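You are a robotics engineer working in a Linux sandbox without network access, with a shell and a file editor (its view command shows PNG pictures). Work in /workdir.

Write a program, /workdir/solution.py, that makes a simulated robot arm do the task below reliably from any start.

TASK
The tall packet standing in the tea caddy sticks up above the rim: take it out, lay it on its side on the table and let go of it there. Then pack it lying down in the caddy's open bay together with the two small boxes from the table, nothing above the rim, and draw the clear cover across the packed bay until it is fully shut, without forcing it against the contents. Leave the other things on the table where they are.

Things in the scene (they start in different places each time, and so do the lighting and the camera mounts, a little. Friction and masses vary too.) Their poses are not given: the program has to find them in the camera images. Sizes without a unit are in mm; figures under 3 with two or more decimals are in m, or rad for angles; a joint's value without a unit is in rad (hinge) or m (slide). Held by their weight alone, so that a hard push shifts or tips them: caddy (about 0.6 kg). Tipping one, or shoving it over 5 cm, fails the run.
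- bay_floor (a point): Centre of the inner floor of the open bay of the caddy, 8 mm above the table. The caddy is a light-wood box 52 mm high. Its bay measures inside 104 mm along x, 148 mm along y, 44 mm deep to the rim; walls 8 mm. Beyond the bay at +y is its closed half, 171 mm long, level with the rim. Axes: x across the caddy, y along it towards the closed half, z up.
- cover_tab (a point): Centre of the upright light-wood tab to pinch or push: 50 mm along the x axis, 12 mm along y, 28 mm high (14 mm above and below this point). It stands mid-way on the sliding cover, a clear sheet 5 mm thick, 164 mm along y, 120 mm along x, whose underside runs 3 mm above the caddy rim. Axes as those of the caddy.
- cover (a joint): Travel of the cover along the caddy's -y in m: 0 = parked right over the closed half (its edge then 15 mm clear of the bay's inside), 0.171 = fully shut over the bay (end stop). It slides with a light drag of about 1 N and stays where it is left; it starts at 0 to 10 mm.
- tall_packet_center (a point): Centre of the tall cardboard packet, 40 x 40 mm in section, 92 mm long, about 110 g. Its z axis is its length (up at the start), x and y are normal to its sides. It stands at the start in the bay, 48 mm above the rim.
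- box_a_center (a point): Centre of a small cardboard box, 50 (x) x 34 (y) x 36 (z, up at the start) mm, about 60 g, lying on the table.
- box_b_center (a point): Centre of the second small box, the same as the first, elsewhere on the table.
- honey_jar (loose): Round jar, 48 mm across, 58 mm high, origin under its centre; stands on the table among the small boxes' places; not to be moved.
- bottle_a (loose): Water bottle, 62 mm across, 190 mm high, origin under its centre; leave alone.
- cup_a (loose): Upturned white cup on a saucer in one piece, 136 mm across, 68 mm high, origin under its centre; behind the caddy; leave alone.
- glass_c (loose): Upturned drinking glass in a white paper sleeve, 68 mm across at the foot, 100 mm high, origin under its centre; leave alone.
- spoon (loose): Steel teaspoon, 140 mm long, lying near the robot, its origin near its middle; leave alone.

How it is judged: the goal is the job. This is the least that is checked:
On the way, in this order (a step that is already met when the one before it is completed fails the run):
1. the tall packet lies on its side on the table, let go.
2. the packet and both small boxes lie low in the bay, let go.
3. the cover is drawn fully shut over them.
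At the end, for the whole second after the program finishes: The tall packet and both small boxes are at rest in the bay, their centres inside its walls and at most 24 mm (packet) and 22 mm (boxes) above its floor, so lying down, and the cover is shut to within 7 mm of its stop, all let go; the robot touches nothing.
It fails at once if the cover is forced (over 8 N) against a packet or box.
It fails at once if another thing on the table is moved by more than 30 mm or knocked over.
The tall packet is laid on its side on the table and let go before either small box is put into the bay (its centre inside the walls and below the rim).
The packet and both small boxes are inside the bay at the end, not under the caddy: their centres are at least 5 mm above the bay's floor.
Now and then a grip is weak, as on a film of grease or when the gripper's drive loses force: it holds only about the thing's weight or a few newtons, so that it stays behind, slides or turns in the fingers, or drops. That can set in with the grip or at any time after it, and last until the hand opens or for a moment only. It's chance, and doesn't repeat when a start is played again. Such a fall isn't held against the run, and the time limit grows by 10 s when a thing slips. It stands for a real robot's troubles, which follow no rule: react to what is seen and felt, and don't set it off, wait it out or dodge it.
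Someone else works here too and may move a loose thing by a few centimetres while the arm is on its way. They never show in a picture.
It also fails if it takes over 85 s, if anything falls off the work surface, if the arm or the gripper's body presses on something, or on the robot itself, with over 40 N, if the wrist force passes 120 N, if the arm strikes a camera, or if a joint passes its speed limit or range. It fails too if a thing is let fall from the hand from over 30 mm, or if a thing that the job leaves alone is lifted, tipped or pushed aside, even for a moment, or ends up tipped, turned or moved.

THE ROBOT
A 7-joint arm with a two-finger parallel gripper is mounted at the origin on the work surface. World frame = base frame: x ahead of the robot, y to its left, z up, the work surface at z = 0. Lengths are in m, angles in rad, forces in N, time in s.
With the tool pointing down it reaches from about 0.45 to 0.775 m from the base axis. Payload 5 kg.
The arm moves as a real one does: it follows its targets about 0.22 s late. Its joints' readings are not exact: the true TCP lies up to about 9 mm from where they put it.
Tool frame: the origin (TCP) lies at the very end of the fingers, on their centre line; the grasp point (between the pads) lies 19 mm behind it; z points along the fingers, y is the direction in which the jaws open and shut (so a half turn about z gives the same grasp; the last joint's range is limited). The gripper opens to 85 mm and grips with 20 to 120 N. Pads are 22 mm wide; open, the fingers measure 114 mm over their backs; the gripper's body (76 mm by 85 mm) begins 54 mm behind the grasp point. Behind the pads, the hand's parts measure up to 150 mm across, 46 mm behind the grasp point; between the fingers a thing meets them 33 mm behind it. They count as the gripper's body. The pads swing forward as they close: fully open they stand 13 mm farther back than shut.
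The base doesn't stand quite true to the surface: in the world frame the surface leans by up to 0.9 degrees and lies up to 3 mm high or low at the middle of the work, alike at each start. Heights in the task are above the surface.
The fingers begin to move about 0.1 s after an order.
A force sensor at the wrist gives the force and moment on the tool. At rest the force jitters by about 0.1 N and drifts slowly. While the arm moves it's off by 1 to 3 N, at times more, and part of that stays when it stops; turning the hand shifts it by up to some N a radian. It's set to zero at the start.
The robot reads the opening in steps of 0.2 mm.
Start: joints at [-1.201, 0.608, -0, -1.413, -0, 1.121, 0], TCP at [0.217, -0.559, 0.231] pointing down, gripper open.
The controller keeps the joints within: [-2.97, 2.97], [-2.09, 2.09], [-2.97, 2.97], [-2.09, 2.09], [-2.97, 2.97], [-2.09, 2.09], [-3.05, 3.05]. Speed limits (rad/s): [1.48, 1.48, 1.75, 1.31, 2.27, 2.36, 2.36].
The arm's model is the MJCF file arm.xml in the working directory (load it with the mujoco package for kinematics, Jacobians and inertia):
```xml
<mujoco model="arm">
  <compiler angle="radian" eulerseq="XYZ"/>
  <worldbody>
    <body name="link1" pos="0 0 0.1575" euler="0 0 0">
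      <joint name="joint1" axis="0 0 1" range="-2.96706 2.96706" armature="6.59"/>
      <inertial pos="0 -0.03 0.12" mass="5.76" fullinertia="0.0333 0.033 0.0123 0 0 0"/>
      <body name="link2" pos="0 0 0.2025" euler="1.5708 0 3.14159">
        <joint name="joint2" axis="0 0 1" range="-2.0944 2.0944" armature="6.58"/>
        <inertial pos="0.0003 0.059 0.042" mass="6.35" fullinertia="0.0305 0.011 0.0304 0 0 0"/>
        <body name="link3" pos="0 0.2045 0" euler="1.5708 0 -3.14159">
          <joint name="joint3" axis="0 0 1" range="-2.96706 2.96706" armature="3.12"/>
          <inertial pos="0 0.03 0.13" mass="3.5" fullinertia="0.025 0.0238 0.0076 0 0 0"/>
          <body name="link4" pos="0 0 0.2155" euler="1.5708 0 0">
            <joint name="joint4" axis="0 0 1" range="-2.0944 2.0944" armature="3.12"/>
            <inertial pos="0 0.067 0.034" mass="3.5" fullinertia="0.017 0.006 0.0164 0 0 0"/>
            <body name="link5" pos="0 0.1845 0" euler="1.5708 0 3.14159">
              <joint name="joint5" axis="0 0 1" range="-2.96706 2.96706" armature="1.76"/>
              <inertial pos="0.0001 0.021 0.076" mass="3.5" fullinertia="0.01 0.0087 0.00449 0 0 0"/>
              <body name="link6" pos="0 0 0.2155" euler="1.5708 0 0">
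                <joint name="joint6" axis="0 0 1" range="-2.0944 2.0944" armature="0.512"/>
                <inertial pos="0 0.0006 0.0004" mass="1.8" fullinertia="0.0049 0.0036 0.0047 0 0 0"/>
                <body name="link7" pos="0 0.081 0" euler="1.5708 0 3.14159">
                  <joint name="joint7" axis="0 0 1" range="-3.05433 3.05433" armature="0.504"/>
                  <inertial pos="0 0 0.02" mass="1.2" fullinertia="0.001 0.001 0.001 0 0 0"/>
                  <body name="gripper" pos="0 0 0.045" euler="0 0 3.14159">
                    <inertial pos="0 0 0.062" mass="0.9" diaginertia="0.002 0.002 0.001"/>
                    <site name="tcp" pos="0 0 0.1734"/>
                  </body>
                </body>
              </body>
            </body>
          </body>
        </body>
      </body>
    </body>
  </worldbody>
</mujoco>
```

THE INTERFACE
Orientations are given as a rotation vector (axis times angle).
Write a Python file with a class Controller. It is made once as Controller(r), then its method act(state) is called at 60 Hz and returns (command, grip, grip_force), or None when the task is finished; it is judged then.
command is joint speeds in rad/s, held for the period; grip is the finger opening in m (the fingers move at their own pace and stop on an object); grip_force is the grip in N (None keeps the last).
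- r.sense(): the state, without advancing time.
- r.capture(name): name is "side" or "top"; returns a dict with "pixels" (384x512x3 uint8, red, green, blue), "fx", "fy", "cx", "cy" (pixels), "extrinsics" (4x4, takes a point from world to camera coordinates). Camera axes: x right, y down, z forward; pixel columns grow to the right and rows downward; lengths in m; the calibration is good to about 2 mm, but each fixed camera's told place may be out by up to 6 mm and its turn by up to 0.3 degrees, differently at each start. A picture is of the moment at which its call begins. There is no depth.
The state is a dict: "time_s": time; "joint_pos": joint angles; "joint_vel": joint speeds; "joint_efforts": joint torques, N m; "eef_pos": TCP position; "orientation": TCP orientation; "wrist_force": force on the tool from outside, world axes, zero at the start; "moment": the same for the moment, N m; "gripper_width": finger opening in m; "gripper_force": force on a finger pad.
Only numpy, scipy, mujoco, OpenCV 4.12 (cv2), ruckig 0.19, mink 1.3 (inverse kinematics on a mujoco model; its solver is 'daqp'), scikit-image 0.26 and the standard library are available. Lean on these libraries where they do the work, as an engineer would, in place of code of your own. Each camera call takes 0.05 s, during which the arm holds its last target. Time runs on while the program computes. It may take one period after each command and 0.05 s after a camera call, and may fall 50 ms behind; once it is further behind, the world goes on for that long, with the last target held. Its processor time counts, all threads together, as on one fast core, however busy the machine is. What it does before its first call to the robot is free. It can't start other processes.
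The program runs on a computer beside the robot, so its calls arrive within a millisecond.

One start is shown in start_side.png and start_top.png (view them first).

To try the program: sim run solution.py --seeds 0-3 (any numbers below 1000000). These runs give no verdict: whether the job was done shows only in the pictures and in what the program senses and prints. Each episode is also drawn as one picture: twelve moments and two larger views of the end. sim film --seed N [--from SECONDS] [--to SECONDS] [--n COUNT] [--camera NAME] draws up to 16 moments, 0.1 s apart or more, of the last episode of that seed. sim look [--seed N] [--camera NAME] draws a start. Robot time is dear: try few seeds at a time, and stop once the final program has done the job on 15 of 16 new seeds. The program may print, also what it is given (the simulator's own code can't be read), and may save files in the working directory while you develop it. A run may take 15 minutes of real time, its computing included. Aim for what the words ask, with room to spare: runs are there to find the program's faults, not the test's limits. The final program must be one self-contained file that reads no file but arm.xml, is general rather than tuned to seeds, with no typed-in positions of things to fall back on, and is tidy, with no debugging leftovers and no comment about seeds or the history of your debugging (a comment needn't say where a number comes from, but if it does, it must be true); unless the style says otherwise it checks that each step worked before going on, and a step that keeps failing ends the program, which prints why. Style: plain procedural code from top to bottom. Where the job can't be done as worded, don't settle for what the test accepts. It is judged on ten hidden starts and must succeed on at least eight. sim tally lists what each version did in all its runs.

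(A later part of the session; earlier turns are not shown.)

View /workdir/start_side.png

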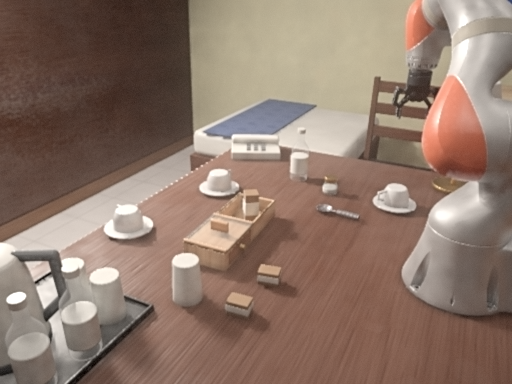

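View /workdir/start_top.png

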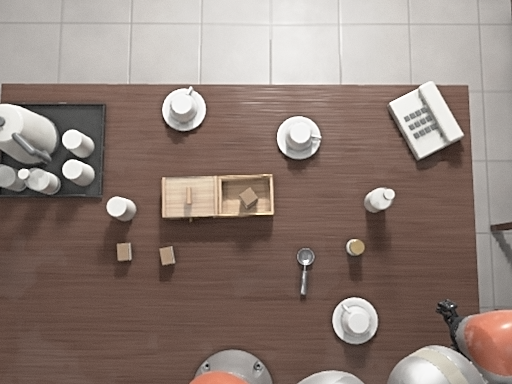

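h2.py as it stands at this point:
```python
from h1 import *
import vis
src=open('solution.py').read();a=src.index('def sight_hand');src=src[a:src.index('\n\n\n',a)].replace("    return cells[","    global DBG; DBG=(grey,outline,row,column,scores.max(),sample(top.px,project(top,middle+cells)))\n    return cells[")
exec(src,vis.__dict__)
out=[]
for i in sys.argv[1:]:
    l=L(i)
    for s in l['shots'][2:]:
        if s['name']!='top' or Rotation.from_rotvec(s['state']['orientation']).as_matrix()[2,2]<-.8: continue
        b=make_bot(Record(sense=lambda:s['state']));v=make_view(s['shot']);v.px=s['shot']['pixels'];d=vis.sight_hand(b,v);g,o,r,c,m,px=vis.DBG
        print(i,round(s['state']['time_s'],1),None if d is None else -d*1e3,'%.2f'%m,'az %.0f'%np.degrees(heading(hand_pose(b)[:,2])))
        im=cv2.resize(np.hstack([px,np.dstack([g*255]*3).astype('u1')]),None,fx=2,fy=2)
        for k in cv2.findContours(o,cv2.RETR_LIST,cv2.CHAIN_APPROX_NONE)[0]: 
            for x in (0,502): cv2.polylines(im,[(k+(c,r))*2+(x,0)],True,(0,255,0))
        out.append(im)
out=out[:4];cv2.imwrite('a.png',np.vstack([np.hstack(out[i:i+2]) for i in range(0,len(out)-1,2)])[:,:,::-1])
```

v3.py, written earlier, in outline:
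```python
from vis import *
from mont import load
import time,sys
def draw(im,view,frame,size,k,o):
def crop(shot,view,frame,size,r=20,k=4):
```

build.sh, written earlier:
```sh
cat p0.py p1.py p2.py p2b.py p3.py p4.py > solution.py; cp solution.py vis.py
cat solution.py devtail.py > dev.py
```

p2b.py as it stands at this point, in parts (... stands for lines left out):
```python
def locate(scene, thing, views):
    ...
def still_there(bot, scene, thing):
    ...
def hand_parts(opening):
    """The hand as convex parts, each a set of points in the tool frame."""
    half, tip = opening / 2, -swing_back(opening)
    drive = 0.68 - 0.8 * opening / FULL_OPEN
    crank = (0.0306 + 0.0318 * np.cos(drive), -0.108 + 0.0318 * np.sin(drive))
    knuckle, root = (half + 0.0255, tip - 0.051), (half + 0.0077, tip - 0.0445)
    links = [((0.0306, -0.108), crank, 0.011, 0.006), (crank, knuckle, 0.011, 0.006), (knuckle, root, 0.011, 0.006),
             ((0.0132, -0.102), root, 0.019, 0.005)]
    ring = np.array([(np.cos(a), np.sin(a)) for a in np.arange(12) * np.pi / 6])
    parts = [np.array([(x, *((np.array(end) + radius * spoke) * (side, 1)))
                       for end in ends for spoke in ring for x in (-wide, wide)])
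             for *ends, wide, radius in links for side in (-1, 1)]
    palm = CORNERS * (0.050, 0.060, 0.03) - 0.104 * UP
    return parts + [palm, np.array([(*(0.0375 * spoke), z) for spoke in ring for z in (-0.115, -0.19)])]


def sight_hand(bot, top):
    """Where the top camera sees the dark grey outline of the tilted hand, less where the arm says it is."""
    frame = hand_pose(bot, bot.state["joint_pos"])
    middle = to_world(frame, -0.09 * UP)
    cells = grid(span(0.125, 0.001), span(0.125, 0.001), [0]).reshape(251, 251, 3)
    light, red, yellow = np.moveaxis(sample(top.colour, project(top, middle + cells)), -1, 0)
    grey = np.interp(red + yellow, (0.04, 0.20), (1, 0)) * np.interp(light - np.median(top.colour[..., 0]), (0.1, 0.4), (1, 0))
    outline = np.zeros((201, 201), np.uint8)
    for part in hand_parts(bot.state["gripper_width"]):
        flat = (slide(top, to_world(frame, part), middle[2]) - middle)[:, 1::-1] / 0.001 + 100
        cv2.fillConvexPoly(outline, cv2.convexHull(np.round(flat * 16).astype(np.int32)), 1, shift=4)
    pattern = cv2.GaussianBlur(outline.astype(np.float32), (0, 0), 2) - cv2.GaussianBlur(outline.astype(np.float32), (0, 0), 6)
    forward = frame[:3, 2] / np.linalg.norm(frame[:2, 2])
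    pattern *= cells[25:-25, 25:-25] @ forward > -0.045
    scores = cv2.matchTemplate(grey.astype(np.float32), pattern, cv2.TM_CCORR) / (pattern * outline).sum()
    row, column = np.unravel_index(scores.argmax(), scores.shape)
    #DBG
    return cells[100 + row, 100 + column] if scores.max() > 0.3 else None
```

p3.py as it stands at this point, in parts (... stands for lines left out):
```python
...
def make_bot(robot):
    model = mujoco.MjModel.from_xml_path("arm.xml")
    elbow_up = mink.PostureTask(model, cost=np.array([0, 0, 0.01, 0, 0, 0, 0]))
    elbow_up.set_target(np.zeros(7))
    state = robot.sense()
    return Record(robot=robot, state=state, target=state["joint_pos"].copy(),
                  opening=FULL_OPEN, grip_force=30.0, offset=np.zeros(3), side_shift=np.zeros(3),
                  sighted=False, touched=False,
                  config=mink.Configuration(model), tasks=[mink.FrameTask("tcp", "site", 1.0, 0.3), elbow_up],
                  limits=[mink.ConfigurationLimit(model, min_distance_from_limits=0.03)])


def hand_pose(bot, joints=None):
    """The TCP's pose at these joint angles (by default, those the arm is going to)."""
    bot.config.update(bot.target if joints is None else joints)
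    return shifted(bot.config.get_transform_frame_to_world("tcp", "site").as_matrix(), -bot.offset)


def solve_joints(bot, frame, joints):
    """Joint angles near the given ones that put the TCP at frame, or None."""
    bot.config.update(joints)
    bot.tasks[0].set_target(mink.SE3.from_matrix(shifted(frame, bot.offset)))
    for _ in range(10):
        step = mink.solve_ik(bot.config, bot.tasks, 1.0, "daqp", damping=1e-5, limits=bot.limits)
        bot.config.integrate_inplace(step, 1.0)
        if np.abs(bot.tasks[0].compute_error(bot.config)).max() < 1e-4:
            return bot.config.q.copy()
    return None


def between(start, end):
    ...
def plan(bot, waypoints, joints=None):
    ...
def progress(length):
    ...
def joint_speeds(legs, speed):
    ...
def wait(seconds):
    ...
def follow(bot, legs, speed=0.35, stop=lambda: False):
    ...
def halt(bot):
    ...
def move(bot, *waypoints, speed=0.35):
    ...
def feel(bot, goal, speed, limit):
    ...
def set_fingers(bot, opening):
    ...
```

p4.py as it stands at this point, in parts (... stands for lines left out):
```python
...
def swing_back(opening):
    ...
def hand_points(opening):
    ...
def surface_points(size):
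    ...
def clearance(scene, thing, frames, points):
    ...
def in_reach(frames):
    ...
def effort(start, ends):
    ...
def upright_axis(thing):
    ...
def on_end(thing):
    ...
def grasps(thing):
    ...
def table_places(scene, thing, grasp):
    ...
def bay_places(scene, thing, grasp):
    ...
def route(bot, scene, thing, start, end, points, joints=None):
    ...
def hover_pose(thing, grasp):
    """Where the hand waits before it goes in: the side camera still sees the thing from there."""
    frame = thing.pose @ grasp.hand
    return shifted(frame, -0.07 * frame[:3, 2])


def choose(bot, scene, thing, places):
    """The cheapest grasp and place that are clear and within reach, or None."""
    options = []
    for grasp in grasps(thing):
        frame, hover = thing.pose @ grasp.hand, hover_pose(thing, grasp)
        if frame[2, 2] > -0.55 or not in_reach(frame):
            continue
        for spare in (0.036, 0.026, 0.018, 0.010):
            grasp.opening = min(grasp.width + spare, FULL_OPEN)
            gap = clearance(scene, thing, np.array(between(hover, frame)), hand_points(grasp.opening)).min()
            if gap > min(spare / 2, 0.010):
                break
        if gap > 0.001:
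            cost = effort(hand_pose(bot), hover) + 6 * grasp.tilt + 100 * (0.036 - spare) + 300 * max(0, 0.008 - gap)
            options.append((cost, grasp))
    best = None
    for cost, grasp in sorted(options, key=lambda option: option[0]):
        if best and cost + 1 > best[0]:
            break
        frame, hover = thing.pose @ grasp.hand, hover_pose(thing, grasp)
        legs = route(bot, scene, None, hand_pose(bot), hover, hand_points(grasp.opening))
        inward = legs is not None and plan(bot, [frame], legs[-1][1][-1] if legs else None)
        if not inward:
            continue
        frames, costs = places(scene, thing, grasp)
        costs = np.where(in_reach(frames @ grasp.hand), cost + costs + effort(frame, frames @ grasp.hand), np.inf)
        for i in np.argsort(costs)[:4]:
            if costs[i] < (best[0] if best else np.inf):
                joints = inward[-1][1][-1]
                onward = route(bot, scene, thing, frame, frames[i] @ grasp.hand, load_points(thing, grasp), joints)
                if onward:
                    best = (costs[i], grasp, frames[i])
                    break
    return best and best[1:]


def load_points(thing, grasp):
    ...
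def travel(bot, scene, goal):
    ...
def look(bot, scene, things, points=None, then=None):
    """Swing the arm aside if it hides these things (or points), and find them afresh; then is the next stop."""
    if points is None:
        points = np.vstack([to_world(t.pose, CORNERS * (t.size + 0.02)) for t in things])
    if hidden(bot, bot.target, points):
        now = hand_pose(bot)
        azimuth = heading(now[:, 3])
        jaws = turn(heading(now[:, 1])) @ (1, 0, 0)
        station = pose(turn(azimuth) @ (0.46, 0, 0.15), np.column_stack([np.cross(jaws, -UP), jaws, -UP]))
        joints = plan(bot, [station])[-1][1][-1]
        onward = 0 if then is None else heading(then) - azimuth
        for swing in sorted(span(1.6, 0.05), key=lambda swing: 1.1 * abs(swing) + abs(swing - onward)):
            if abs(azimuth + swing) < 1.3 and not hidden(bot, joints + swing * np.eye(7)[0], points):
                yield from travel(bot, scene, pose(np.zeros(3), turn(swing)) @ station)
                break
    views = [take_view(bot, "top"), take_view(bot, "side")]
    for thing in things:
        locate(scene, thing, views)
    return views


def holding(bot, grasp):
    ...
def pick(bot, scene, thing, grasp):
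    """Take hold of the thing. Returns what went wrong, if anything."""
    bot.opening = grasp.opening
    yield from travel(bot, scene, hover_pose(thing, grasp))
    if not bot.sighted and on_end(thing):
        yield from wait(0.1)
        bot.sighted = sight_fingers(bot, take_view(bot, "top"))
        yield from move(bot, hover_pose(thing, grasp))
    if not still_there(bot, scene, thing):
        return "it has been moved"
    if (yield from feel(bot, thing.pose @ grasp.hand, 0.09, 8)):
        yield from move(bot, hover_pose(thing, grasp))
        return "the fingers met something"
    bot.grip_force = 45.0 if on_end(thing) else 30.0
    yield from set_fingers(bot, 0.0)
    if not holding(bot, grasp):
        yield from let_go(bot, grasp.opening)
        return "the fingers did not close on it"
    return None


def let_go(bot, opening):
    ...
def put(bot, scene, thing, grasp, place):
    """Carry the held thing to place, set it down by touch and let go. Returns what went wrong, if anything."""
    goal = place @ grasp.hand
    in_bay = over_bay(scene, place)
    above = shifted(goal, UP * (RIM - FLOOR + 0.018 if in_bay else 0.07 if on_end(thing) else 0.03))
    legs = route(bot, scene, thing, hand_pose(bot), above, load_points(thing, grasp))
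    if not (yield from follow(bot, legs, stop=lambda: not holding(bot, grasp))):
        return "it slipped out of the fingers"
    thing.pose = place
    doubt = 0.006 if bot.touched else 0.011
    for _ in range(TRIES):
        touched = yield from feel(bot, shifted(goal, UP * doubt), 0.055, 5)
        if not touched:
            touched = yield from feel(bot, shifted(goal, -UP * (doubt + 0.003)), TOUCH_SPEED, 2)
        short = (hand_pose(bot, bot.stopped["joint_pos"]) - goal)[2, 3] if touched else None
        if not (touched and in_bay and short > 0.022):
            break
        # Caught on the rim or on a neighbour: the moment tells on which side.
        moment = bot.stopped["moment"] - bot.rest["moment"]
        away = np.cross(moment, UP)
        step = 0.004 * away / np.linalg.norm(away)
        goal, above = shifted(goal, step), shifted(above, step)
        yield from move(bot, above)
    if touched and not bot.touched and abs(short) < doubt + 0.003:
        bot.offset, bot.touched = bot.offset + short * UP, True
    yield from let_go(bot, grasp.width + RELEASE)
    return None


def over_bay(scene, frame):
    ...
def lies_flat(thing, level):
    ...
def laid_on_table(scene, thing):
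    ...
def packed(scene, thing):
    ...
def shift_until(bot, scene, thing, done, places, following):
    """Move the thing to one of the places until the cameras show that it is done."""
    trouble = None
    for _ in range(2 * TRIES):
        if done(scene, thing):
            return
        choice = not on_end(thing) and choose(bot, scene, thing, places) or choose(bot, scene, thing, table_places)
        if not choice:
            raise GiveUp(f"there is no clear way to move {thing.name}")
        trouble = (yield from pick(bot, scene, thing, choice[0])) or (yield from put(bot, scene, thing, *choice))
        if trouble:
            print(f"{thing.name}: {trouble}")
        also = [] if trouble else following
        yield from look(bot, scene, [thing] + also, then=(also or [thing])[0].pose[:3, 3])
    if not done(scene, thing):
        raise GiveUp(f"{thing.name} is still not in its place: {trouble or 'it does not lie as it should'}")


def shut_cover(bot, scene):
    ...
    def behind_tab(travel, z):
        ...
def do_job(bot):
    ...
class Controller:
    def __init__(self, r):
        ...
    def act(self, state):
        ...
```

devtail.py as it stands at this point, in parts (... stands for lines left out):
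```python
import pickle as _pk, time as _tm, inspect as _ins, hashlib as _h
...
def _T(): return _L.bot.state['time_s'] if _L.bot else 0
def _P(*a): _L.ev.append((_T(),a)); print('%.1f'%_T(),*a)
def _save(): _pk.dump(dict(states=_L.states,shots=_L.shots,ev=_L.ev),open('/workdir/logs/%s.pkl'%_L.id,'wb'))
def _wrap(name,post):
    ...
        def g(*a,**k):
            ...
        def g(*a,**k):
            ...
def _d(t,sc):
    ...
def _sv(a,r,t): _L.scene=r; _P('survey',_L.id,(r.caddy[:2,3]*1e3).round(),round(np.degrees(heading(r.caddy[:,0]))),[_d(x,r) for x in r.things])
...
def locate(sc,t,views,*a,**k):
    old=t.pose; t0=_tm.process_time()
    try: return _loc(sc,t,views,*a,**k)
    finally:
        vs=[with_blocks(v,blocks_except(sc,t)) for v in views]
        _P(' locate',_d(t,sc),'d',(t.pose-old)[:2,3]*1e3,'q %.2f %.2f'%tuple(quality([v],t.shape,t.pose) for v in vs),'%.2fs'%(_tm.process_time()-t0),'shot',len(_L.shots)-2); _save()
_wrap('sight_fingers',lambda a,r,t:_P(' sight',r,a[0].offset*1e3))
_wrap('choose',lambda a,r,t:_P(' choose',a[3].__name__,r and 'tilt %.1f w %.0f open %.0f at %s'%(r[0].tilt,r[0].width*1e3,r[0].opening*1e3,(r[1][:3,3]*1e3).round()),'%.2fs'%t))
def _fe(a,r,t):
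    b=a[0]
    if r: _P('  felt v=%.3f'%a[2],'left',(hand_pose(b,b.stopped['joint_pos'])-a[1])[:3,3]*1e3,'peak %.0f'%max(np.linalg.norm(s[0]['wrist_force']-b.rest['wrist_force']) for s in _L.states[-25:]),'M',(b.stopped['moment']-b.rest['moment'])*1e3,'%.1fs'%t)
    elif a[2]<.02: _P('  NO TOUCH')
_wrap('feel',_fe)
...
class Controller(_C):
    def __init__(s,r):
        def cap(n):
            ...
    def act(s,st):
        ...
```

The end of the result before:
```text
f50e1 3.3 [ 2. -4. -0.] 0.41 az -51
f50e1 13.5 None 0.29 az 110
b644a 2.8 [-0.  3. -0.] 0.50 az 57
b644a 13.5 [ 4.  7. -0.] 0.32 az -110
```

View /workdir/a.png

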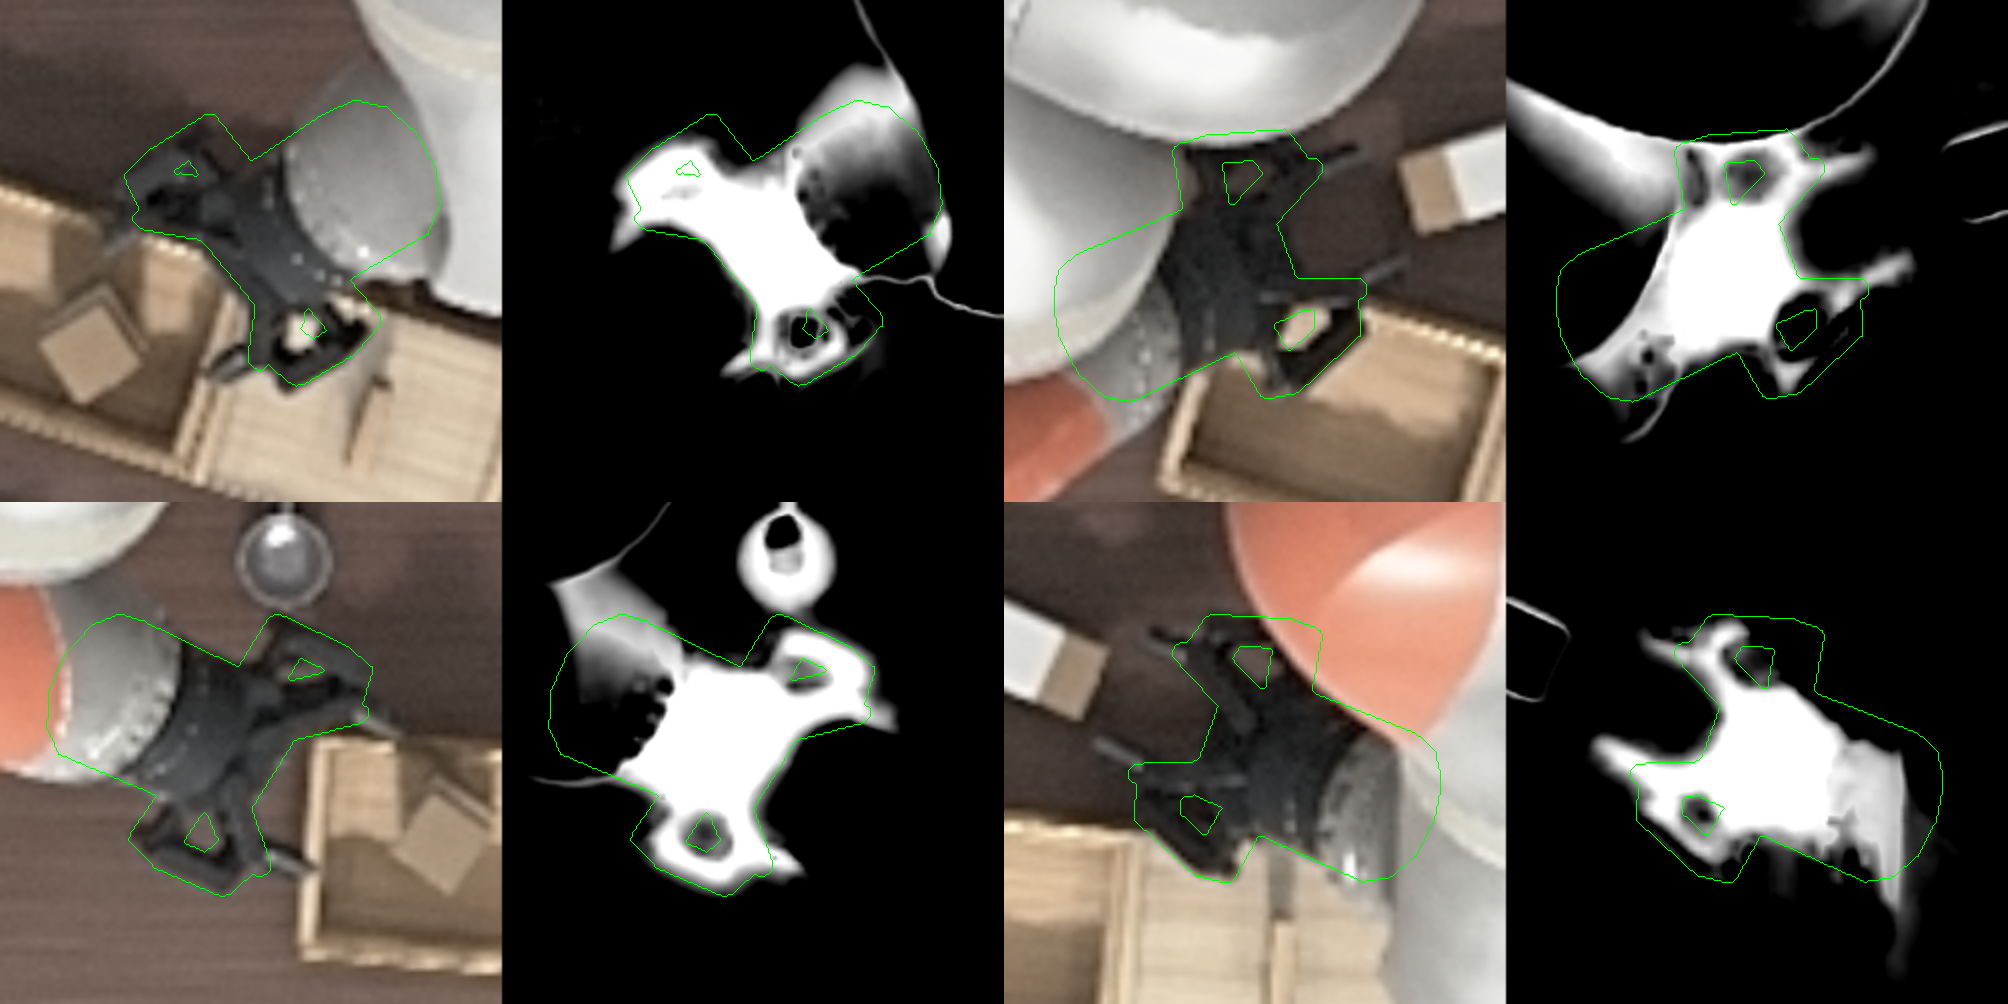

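```bash
cd /workdir; python - <<'E'
def rep(f,*pairs):
    s=open(f).read()
    for a,b in pairs:
        assert a in s,a
        s=s.replace(a,b)
    open(f,'w').write(s)
open('ed.py','w').write('''def rep(f,*pairs):
    s=open(f).read()
    for a,b in pairs:
        assert a in s,a
        s=s.replace(a,b)
    open(f,'w').write(s)
''')
rep('p2b.py',("""    grey = np.interp(red + yellow, (0.04, 0.20), (1, 0)) * np.interp(light - np.median(top.colour[..., 0]), (0.1, 0.4), (1, 0))
""","""    light = light - np.median(plan_view(top, top.colour, 0)[..., 0])
    grey = np.interp(red + yellow, (0.04, 0.24), (1, 0)) * np.interp(light, (0.1, 0.4), (1, 0))
    grey = np.maximum(grey, np.interp(light, (-0.8, -0.5), (1, 0)))
"""),("    #DBG\n",""),("    return parts + [palm,","    parts += [CORNERS * (0.022, 0.006, 0.038) + (0, side * (half + 0.003), tip - 0.019) for side in (-1, 1)]\n    return parts + [palm,"))
rep('p3.py',("sighted=False, touched=False,","doubt=np.diag([0.006, 0.006, 0.004]) ** 2,"),
("def solve_joints",'''def learn_offset(bot, effect, miss, noise):
    """Kalman update of bot.offset, given that an error e in it shows as miss = effect @ e."""
    spread = np.linalg.inv(effect @ bot.doubt @ effect.T + noise ** 2 * np.eye(len(miss)))
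    if miss @ spread @ miss < 16:   # a larger miss means that the thing slipped or was moved
        gain = bot.doubt @ effect.T @ spread
        bot.offset = bot.offset + gain @ miss
        bot.doubt = bot.doubt - gain @ effect @ bot.doubt + 0.0007 ** 2 * np.eye(3)


def solve_joints'''))
s=open('p4.py').read()
a=s.index("        now = hand_pose(bot)\n        azimuth");b=s.index("    views = [take_view(bot, \"top\"), take")
s=s[:a]+'''        station = solve_joints(bot, pose((0.46, 0, 0.15), np.diag([-1, 1, -1])), np.array([0, 0.5, 0, -1.9, 0, 0.8, 0]))
        station[6] = np.clip(bot.target[6] + bot.target[4] * np.cos(bot.target[5]), -2, 2)
        now = heading(hand_pose(bot)[:, 3])
        onward = now if then is None else heading(then)
        for station[0] in sorted(span(1.2, 0.05), key=lambda a: 1.1 * abs(a - now) + abs(a - onward)):
            if not hidden(bot, station, points):
                yield from travel(bot, scene, hand_pose(bot, station))
                break
'''+s[b:]
open('p4.py','w').write(s)
rep('p4.py',("""    if not bot.sighted and on_end(thing):
        yield from wait(0.1)
        bot.sighted = sight_fingers(bot, take_view(bot, "top"))
        yield from move(bot, hover_pose(thing, grasp))
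""","""    if on_end(thing) and bot.doubt[0, 0] > 0.003 ** 2:
        miss = sight_hand(bot, take_view(bot, "top"))
        if miss is not None:
            learn_offset(bot, -np.eye(3)[:2], miss[:2], 0.002)
"""),("""    if (yield from feel(bot, thing.pose @ grasp.hand, 0.09, 8)):
""","""    frame = thing.pose @ grasp.hand
    yield from move(bot, shifted(frame, -(0.05 if on_end(thing) else 0.028) * frame[:3, 2]), speed=0.2)
    if (yield from feel(bot, frame, 0.06 if on_end(thing) else 0.04, 6)):
"""),
("    goal = place @ grasp.hand\n","    start, goal = hand_pose(bot), place @ grasp.hand\n"),
("    doubt = 0.006 if bot.touched else 0.011\n","    doubt = 0.004 + 2 * np.sqrt(bot.doubt[2, 2])\n"),
("""    if touched and not bot.touched and abs(short) < doubt + 0.003:
        bot.offset, bot.touched = bot.offset + short * UP, True
""","""    if touched:
        # An error in the offset moves the hand, and also the thing along the pads when it is gripped.
        along_pads = goal[:3, :3] @ np.diag([1, 0, 1]) @ start[:3, :3].T
        thing.landing = (along_pads - np.eye(3), (hand_pose(bot, bot.stopped["joint_pos"]) @ np.linalg.inv(grasp.hand))[:3, 3])
"""),
("        trouble = (yield from pick","        thing.landing = None\n        trouble = (yield from pick"),
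("then=(also or [thing])[0].pose[:3, 3])\n","""then=(also or [thing])[0].pose[:3, 3])
        if thing.landing:
            effect, expected = thing.landing
            learn_offset(bot, effect, thing.pose[:3, 3] - expected, 0.0015)
"""),
("            if costs[i] < (best[0] if best else np.inf):","            if costs[i] < (best[0] if best else np.inf):"))
rep('devtail.py',("_wrap('sight_fingers',lambda a,r,t:_P(' sight',r,a[0].offset*1e3))","_wrap('learn_offset',lambda a,r,t:_P(' learn miss',a[2]*1e3,'->',a[0].offset*1e3,'sd',np.sqrt(np.diag(a[0].doubt))*1e3))"))
E
sh build.sh; python h2.py f50e1 b644a;  sim run dev.py --seeds 2-3
```

```text
f50e1 3.3 [ 1. -2. -0.] 0.45 az -51
f50e1 13.5 [-5. -2. -0.] 0.43 az 110
b644a 2.8 [-0.  2. -0.] 0.47 az 57
b644a 13.5 [ 6.  8. -0.] 0.32 az -110
seed 2: stopped at 23.91 s: the program stopped with an error, or used up its computing time (23.91 s, 0.47 s of it while the program computed)
  peaks (forces smoothed over 0.04 s; joint_speed as a share of its limit): {'wrist_N': 13.98, 'joint_speed': 0.6}; upsets: ['box_a was moved 19 mm at 16.4 s']
  printed:
    Traceback (most recent call last):
      File "/workdir/dev.py", line 1064, in act
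        try: o=super().act(st)
               ~~~~~~~~~~~^^^^
      File "/workdir/dev.py", line 1011, in act
        command = next(self.job, None)
      File "/workdir/dev.py", line 993, in do_job
        yield from shift_until(bot, scene, scene.packet, packed, bay_places, [first])
      File "/workdir/dev.py", line 958, in shift_until
        yield from look(bot, scene, [thing] + also, then=(also or [thing])[0].pose[:3, 3])
      File "/workdir/dev.py", line 851, in look
        station[6] = np.clip(bot.target[6] + bot.target[4] * np.cos(bot.target[5]), -2, 2)
        ~~~~~~~^^^
    TypeError: 'NoneType' object does not support item assignment
    0.0 survey f50e1 [ 594. -103.] -18 ['the packet w[602. -93.  54.] c[ 4.6 12. ] up2 yaw57 h92', 'one box w[437. 353.  18.] c[-289.3  386.2] up2 yaw45 h36', 'the other box w[421. 196.  18.] c[-255.8  232.2] up2 yaw-43 h36']
    0.0  choose table_places tilt 0.8 w 40 open 76 at [430.   0.  20.] 0.25s
    3.2  learn miss [-2.  2.] -> [ 1.8 -1.8  0. ] sd [2.  2.  4.1]
    6.0  pick None w 39.9 f 44 6.0s
    12.8   felt v=0.010 left [ 0.  -0.  10.5] peak 16 M [325.9  52.8 -21.5] 2.2s
    13.9  locate the packet w[438.  -3.  20.] c[-178.9   47.8] up1 yaw-53 h40 d [ 8.1 -3. ] q 0.79 0.64 0.05s shot 4
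    13.9  learn miss [ 8.1 -3.   4.6] -> [-3.6 -0.1  1. ] sd [1.3 1.3 1.3]
    13.9  choose bay_places tilt 0.0 w 40 open 76 at [ 594. -103.   28.] 0.06s
    18.5  pick None w 39.3 f 29 4.6s
    22.8   felt v=0.010 left [-0.1 -0.  13. ] peak 15 M [ -2.8 108.8  -8.2] 0.8s
seed 3: stopped at 22.68 s: the program stopped with an error, or used up its computing time (22.68 s, 0.52 s of it while the program computed)
  peaks (forces smoothed over 0.04 s; joint_speed as a share of its limit): {'wrist_N': 20.33, 'joint_speed': 0.6}; upsets: ['box_a was moved 25 mm at 1.2 s']
  printed:
    Traceback (most recent call last):
      File "/workdir/dev.py", line 1064, in act
        try: o=super().act(st)
               ~~~~~~~~~~~^^^^
      File "/workdir/dev.py", line 1011, in act
        command = next(self.job, None)
      File "/workdir/dev.py", line 993, in do_job
        yield from shift_until(bot, scene, scene.packet, packed, bay_places, [first])
      File "/workdir/dev.py", line 958, in shift_until
        yield from look(bot, scene, [thing] + also, then=(also or [thing])[0].pose[:3, 3])
      File "/workdir/dev.py", line 851, in look
        station[6] = np.clip(bot.target[6] + bot.target[4] * np.cos(bot.target[5]), -2, 2)
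        ~~~~~~~^^^
    TypeError: 'NoneType' object does not support item assignment
    0.0 survey b644a [ 576. -116.] -4 ['the packet w[ 562. -122.   54.] c[-13.9  -6.4] up2 yaw62 h92', 'one box w[396. 348.  18.] c[-215.3  449.1] up2 yaw83 h36', 'the other box w[ 445. -366.   18.] c[-112.3 -259.2] up2 yaw7 h36']
    0.0  choose table_places tilt 0.8 w 40 open 76 at [ 418. -102.   20.] 0.17s
    2.8  learn miss [ 0. -2.] -> [0.  1.8 0. ] sd [2.  2.  4.1]
    5.5  pick None w 39.3 f 44 5.5s
    11.5   felt v=0.010 left [ 0.  0. 17.] peak 26 M [-1031.4   434.2    -7.6] 1.5s
    12.6  locate the packet w[ 413. -104.   20.] c[-163.9    0.3] up0 yaw74 h40 d [-4.7 -1.3] q 0.80 0.52 0.05s shot 4
    12.6  learn miss [-4.7 -1.3 -1.9] -> [ 3.   2.5 -0.7] sd [1.3 1.2 1.2]
    12.6  choose bay_places tilt 0.0 w 40 open 76 at [ 576. -116.   28.] 0.04s
    17.1  pick None w 39.3 f 28 4.5s
    21.6   felt v=0.010 left [-0.1  0.  13.4] peak 12 M [ 45.8 113.8  22.9] 0.8s
seed 2 drawn, picture: /workdir/pics/film_30_2.png
seed 3 drawn, picture: /workdir/pics/film_30_3.png
2 run
```

```bash
cd /workdir; cat > t.py <<'E'
from v3 import *
b=make_bot(fake(load(0)));f=pose((0.46, 0, 0.15), np.diag([-1, 1, -1]))
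b.offset=np.array([.003,.002,0]);b.config.update(np.array([0, 0.5, 0, -1.9, 0, 0.8, 0]));b.tasks[0].set_target(mink.SE3.from_matrix(shifted(f,b.offset)))
for i in range(12):
    s=mink.solve_ik(b.config,b.tasks,1.,'daqp',damping=1e-5,limits=b.limits);b.config.integrate_inplace(s,1.);print(b.config.q,b.tasks[0].compute_error(b.config)*1e3)
print(b.limits[0].lower,b.limits[0].upper)
E
python t.py
```

```text
[-0.181  0.478  0.264 -1.882 -0.3    0.84  -2.873] [   5.894   19.068    6.526 -103.117  -15.023   -7.147]
[-0.154  0.46   0.195 -1.918 -0.136  0.763 -3.017] [ 3.313  2.339  1.164 -7.417 12.546 -6.216]
[-0.162  0.464  0.205 -1.917 -0.132  0.773 -3.024] [ 0.018 -0.096 -0.014 -0.631  0.077 -0.392]
[-0.161  0.464  0.205 -1.917 -0.131  0.773 -3.024] [ 0.005 -0.08  -0.025 -0.688  0.034 -0.413]
[-0.161  0.464  0.204 -1.917 -0.131  0.773 -3.024] [ 0.005 -0.08  -0.025 -0.688  0.034 -0.414]
[-0.161  0.464  0.204 -1.917 -0.131  0.773 -3.024] [ 0.005 -0.08  -0.025 -0.688  0.034 -0.414]
[-0.161  0.464  0.204 -1.917 -0.131  0.773 -3.024] [ 0.005 -0.08  -0.025 -0.688  0.034 -0.414]
[-0.161  0.464  0.204 -1.917 -0.131  0.773 -3.024] [ 0.005 -0.08  -0.025 -0.688  0.034 -0.414]
[-0.161  0.464  0.204 -1.917 -0.131  0.773 -3.024] [ 0.005 -0.08  -0.025 -0.688  0.034 -0.414]
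[-0.161  0.464  0.204 -1.917 -0.131  0.773 -3.024] [ 0.005 -0.08  -0.025 -0.688  0.034 -0.414]
[-0.161  0.464  0.204 -1.917 -0.131  0.773 -3.024] [ 0.005 -0.08  -0.025 -0.688  0.034 -0.414]
[-0.161  0.464  0.204 -1.917 -0.131  0.773 -3.024] [ 0.005 -0.08  -0.025 -0.688  0.034 -0.414]
[-2.937 -2.064 -2.937 -2.064 -2.937 -2.064 -3.024] [2.937 2.064 2.937 2.064 2.937 2.064 3.024]
```

```bash
cd /workdir; sed -i 's/np.diag(\[-1, 1, -1\])), np.array/np.diag([1, -1, -1])), np.array/' p4.py; sh build.sh; sim run dev.py --seeds 2-5
```

```text
seed 2: ran (63.28 s, 1.35 s of it while the program computed)
  peaks (forces smoothed over 0.04 s; joint_speed as a share of its limit): {'wrist_N': 22.91, 'joint_speed': 0.6}; upsets: ['box_a was moved 19 mm at 16.6 s']
  printed:
    0.0 survey f50e1 [ 594. -103.] -18 ['the packet w[602. -93.  54.] c[ 4.6 12. ] up2 yaw57 h92', 'one box w[437. 353.  18.] c[-289.3  386.2] up2 yaw45 h36', 'the other box w[421. 196.  18.] c[-255.8  232.2] up2 yaw-43 h36']
    0.0  choose table_places tilt 0.8 w 40 open 76 at [430.   0.  20.] 0.29s
    3.4  learn miss [-2.  2.] -> [ 1.8 -1.8  0. ] sd [2.  2.  4.1]
    6.2  pick None w 39.9 f 44 6.2s
    13.0   felt v=0.010 left [ 0.  -0.  10.5] peak 17 M [325.1  52.4 -22.9] 2.2s
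    14.1  locate the packet w[438.  -3.  20.] c[-178.9   47.8] up1 yaw-53 h40 d [ 8.1 -3. ] q 0.79 0.63 0.03s shot 4
    14.1  learn miss [ 8.1 -3.   4.6] -> [-3.6 -0.1  1. ] sd [1.3 1.3 1.3]
    14.1  choose bay_places tilt 0.0 w 40 open 76 at [ 594. -103.   28.] 0.04s
    18.6  pick None w 39.3 f 29 4.5s
    22.9   felt v=0.010 left [-0.1 -0.  13. ] peak 15 M [ -4.1 110.4  -8.2] 0.8s
    25.3  locate the packet w[ 595. -102.   28.] c[1.1 1.8] up1 yaw-2 h40 d [1.6 1.4] q 0.75 0.66 0.04s shot 7
    25.3  locate one box w[436. 353.  18.] c[-290.1  386.2] up2 yaw45 h36 d [-0.8  0.3] q 0.66 0.53 0.03s shot 7
    25.3  learn miss [ 1.7  1.4 -3.5] -> [-4.1 -0.9  1.2] sd [1.3 1.2 1.4]
    25.3  choose bay_places tilt 0.0 w 50 open 85 at [608. -58.  26.] 0.22s
    31.2  pick None w 49.8 f 29 5.9s
    37.3   felt v=0.010 left [-0.1 -0.  10.7] peak 28 M [-322.   316.3   13.4] 1.1s
    40.3  locate one box w[608. -55.  26.] c[-1.3 50.7] up2 yaw-3 h36 d [-0.4  3. ] q 0.78 0.43 0.02s shot 10
    40.3  locate the other box w[437. 187.  18.] c[-238.1  228.4] up2 yaw-44 h36 d [15.7 -9.1] q 0.75 0.55 0.03s shot 10
    40.3  learn miss [-0.3  3.  -0.8] -> [-4.4 -1.2  1.2] sd [1.1 1.3 1.6]
    40.3  choose bay_places tilt 0.0 w 50 open 85 at [ 579. -149.   26.] 0.13s
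    44.9  pick None w 49.4 f 30 4.6s
    49.8   felt v=0.010 left [-0.1 -0.  12. ] peak 23 M [122.8  45.1  -6. ] 1.0s
    52.1  locate the other box w[ 578. -143.   26.] c[ -2.9 -43. ] up2 yaw-0 h36 d [-1.2  5.6] q 0.78 0.49 0.03s shot 13
    52.1  learn miss [-1.1  5.6 -1.8] -> [-2.8 -2.6  1.2] sd [1.1 1.4 1.7]
    59.6   felt v=0.010 left [1.8 5.6 0. ] peak 2 M [312.1 -45.7   3.6] 1.3s
    cover gap -1.3210367233997719e-17 0.34603187690304954
    Done: the caddy is packed and its cover is shut.
seed 3: ran (58.74 s, 1.12 s of it while the program computed)
  peaks (forces smoothed over 0.04 s; joint_speed as a share of its limit): {'wrist_N': 22.91, 'joint_speed': 0.6}; upsets: ['box_a was moved 25 mm at 1.2 s']
  printed:
    0.0 survey b644a [ 576. -116.] -4 ['the packet w[ 562. -122.   54.] c[-13.9  -6.4] up2 yaw62 h92', 'one box w[396. 348.  18.] c[-215.3  449.1] up2 yaw83 h36', 'the other box w[ 445. -366.   18.] c[-112.3 -259.2] up2 yaw7 h36']
    0.0  choose table_places tilt 0.8 w 40 open 76 at [ 418. -102.   20.] 0.10s
    2.7  learn miss [ 0. -2.] -> [0.  1.8 0. ] sd [2.  2.  4.1]
    5.5  pick None w 39.3 f 44 5.5s
    11.4   felt v=0.010 left [ 0.  0. 17.] peak 26 M [-1031.8   433.9    -6.9] 1.5s
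    12.6  locate the packet w[ 413. -104.   20.] c[-163.7   -0. ] up0 yaw74 h40 d [-4.6 -1.6] q 0.80 0.52 0.04s shot 4
    12.6  learn miss [-4.6 -1.6 -1.9] -> [ 3.   2.6 -0.8] sd [1.3 1.2 1.2]
    12.6  choose bay_places tilt 0.0 w 40 open 76 at [ 576. -116.   28.] 0.04s
    17.1  pick None w 39.5 f 28 4.5s
    21.5   felt v=0.010 left [-0.1  0.  13.4] peak 12 M [ 54.8 105.3  13.7] 0.8s
    24.0  locate the packet w[ 577. -118.   28.] c[ 0.3 -1.4] up0 yaw0 h40 d [ 0.2 -1.4] q 0.73 0.58 0.04s shot 7
    24.0  locate one box w[396. 348.  18.] c[-215.7  448.8] up2 yaw85 h36 d [-0.4 -0.3] q 0.72 0.51 0.03s shot 7
    24.0  learn miss [ 0.3 -1.4 -3.9] -> [ 3.   3.1 -0.8] sd [1.4 1.1 1.4]
    24.0  choose bay_places tilt 0.0 w 50 open 85 at [580. -68.  26.] 0.24s
    28.8  pick None w 49.4 f 30 4.8s
    34.4   felt v=0.010 left [-0.1 -0.  11. ] peak 27 M [-231.8  279.3   -0.1] 1.1s
    36.7  locate one box w[580. -68.  26.] c[-0.2 48.4] up2 yaw-5 h36 d [-0.2  0.4] q 0.72 0.50 0.02s shot 10
    36.7  locate the other box w[ 433. -346.   18.] c[-125.8 -239.7] up2 yaw8 h36 d [-12.   20.4] q 0.66 0.44 0.02s shot 10
    36.7  learn miss [-0.1  0.4 -1.2] -> [ 2.9  3.  -0.8] sd [1.1 1.2 1.6]
    36.7  choose bay_places tilt 0.0 w 50 open 85 at [ 573. -164.   26.] 0.05s
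    41.0  pick None w 49.4 f 30 4.2s
    45.3   felt v=0.010 left [-0.   0.  12.7] peak 29 M [-140.   198.2  -16.4] 1.0s
    47.7  locate the other box w[ 572. -166.   26.] c[ -0.2 -49.8] up2 yaw-2 h36 d [-0.3 -1.8] q 0.73 0.51 0.02s shot 13
    47.7  learn miss [-0.3 -1.8 -2.5] -> [ 3.   3.  -0.8] sd [1.1 1.4 1.7]
    55.1   felt v=0.010 left [ 0.4  6.2 -0. ] peak 2 M [356.9 -79.3  -1.5] 1.3s
    cover gap -1.3836910456237985e-17 0.30073127799800997
    Done: the caddy is packed and its cover is shut.
seed 4: ran (74.98 s, 1.76 s of it while the program computed)
  peaks (forces smoothed over 0.04 s; joint_speed as a share of its limit): {'wrist_N': 21.41, 'joint_speed': 0.61}
  printed:
    0.0 survey ccfad [621. -80.] -18 ['the packet w[623. -92.  54.] c[  5.1 -10.7] up2 yaw68 h92', 'one box w[ 447. -334.   18.] c[ -85.3 -296.1] up2 yaw-4 h36', 'the other box w[410. 204.  18.] c[-290.3  202. ] up2 yaw16 h36']
    0.0  choose table_places tilt 0.8 w 40 open 76 at [427. -51.  20.] 0.23s
    3.5  learn miss [-13.   0.] -> [11.7  0.   0. ] sd [2.  2.  4.1]
    6.3  pick None w 40.3 f 43 6.3s
    the packet: it slipped out of the fingers
    9.2  locate the packet w[620. -93.  54.] c[  3.5 -13. ] up2 yaw76 h92 d [-2.2 -1.7] q 0.63 0.44 0.04s shot 4
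    9.2  choose table_places tilt 0.8 w 40 open 76 at [489. -29.  20.] 0.28s
    14.8  pick None w 40.5 f 44 5.6s
    20.9   felt v=0.010 left [-0.  -0.  19.5] peak 15 M [ 348.4 -167.9   16.9] 1.3s
    22.0  locate the packet w[489. -33.  20.] c[-140.     2.6] up0 yaw89 h40 d [ 0.  -3.7] q 0.79 0.52 0.04s shot 7
    22.0  learn miss [ 0.  -3.7 -4.4] -> [10.8  0.   3.6] sd [1.3 1.2 1.2]
    22.0  choose bay_places tilt 0.0 w 40 open 76 at [621. -80.  28.] 0.04s
    26.7  pick None w 39.3 f 29 4.7s
    31.4   felt v=0.010 left [-0.1 -0.  13.2] peak 8 M [ 13.9 119.   -7.8] 0.8s
    34.3  locate the packet w[622. -80.  28.] c[1.2 0.5] up0 yaw-1 h40 d [1.3 0.1] q 0.75 0.58 0.06s shot 10
    34.3  locate one box w[ 447. -334.   18.] c[ -85.  -296.1] up2 yaw-3 h36 d [0.3 0. ] q 0.72 0.39 0.04s shot 10
    34.3  learn miss [ 1.4  0.1 -3.7] -> [10.3 -0.2  3.5] sd [1.2 1.2 1.4]
    34.3  choose bay_places tilt 0.0 w 50 open 85 at [ 606. -125.   26.] 0.09s
    38.9  pick None w 49.2 f 30 4.6s
    one box: it slipped out of the fingers
    40.9  locate one box w[ 444. -333.   18.] c[ -87.7 -295.7] up2 yaw-3 h36 d [-2.4  1.2] q 0.71 0.41 0.03s shot 13
    40.9  choose bay_places tilt 0.0 w 50 open 85 at [ 606. -125.   26.] 0.05s
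    44.9  pick None w 49.2 f 30 4.0s
    49.3   felt v=0.010 left [-0.1 -0.  12.9] peak 26 M [-83.4 151.5  -9.3] 0.9s
    52.5  locate one box w[ 603. -133.   26.] c[ -0.3 -55.9] up2 yaw-1 h36 d [-2.8 -7.4] q 0.71 0.01 0.03s shot 16
    52.5  locate the other box w[410. 203.  18.] c[-290.2  201.3] up2 yaw13 h36 d [-0.1 -0.7] q 0.67 0.45 0.03s shot 16
    52.5  learn miss [-2.7 -7.4 -3. ] -> [10.3 -0.2  3.5] sd [1.2 1.2 1.4]
    52.5  choose bay_places tilt 0.0 w 50 open 85 at [636. -34.  26.] 0.08s
    56.5  pick None w 49.4 f 29 4.1s
    61.1   felt v=0.010 left [-0.1  0.  13. ] peak 26 M [298.2 319.3  -0.7] 0.9s
    63.6  locate the other box w[637. -32.  26.] c[ 0.4 50.2] up2 yaw-2 h36 d [1.1 2. ] q 0.74 0.52 0.04s shot 19
    63.6  learn miss [ 1.2  2.  -3.1] -> [ 9.9 -0.   3.5] sd [1.2 1.3 1.6]
    71.2   felt v=0.010 left [1.7 5.2 0. ] peak 2 M [387.5  94.9  -5.9] 1.4s
    cover gap 0.0009999999999999827 0.37876327517827046
    Done: the caddy is packed and its cover is shut.
seed 5: ran (15.66 s, 0.64 s of it while the program computed)
  peaks (forces smoothed over 0.04 s; joint_speed as a share of its limit): {'wrist_N': 13.83, 'joint_speed': 0.6}
  printed:
    0.0 survey 60c5a [617. -44.] -13 ['the packet w[600. -50.  54.] c[-15.3  -9.7] up2 yaw50 h92', 'one box w[413. 216.  18.] c[-255.9  208.9] up2 yaw75 h36', 'the other box w[ 401. -307.   18.] c[-152.1 -303.5] up2 yaw-30 h36']
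    0.0  choose table_places tilt 0.8 w 40 open 76 at [467. -56.  20.] 0.20s
    6.0  pick None w 39.3 f 45 6.0s
    13.1   felt v=0.010 left [-0.   0.  14.6] peak 19 M [-297.5 -110.9  -23.4] 1.7s
    14.2  locate the packet w[459. -55.  20.] c[-151.3  -45.5] up1 yaw-54 h40 d [-7.6  1.1] q 0.80 0.62 0.03s shot 4
    14.2  learn miss [-7.6  1.1  0.4] -> [6.3 1.2 2.3] sd [1.5 1.4 1.3]
    14.2  choose bay_places None 0.02s
    14.2  choose table_places None 0.02s
    Stopped: there is no clear way to move the packet.
seed 2 drawn, picture: /workdir/pics/film_34_2.png
seed 3 drawn, picture: /workdir/pics/film_34_3.png
seed 4 drawn, picture: /workdir/pics/film_34_4.png
seed 5 drawn, picture: /workdir/pics/film_34_5.png
4 run
```

View /workdir/pics/film_34_4.png

```bash
cd /workdir; python h2.py 60c5a ccfad
```

View /workdir/a.png

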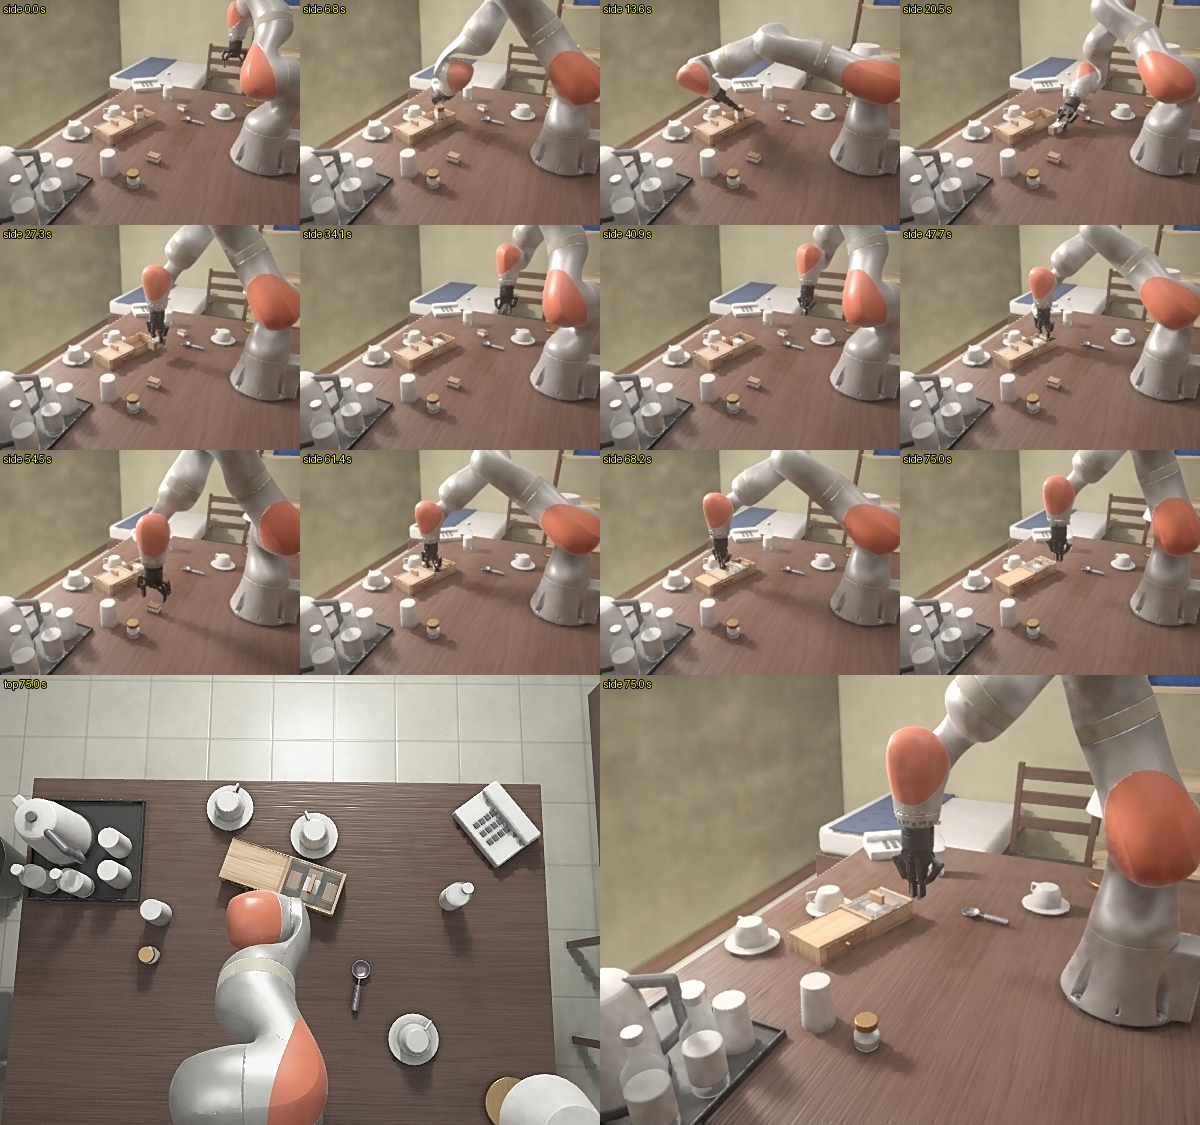

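```text
60c5a 3.2 None 0.28 az 127
60c5a 14.2 [ 4.  5. -0.] 0.50 az -70
ccfad 3.5 [13. -0. -0.] 0.41 az -41
ccfad 22.0 [ 6. -2. -0.] 0.48 az 70
```

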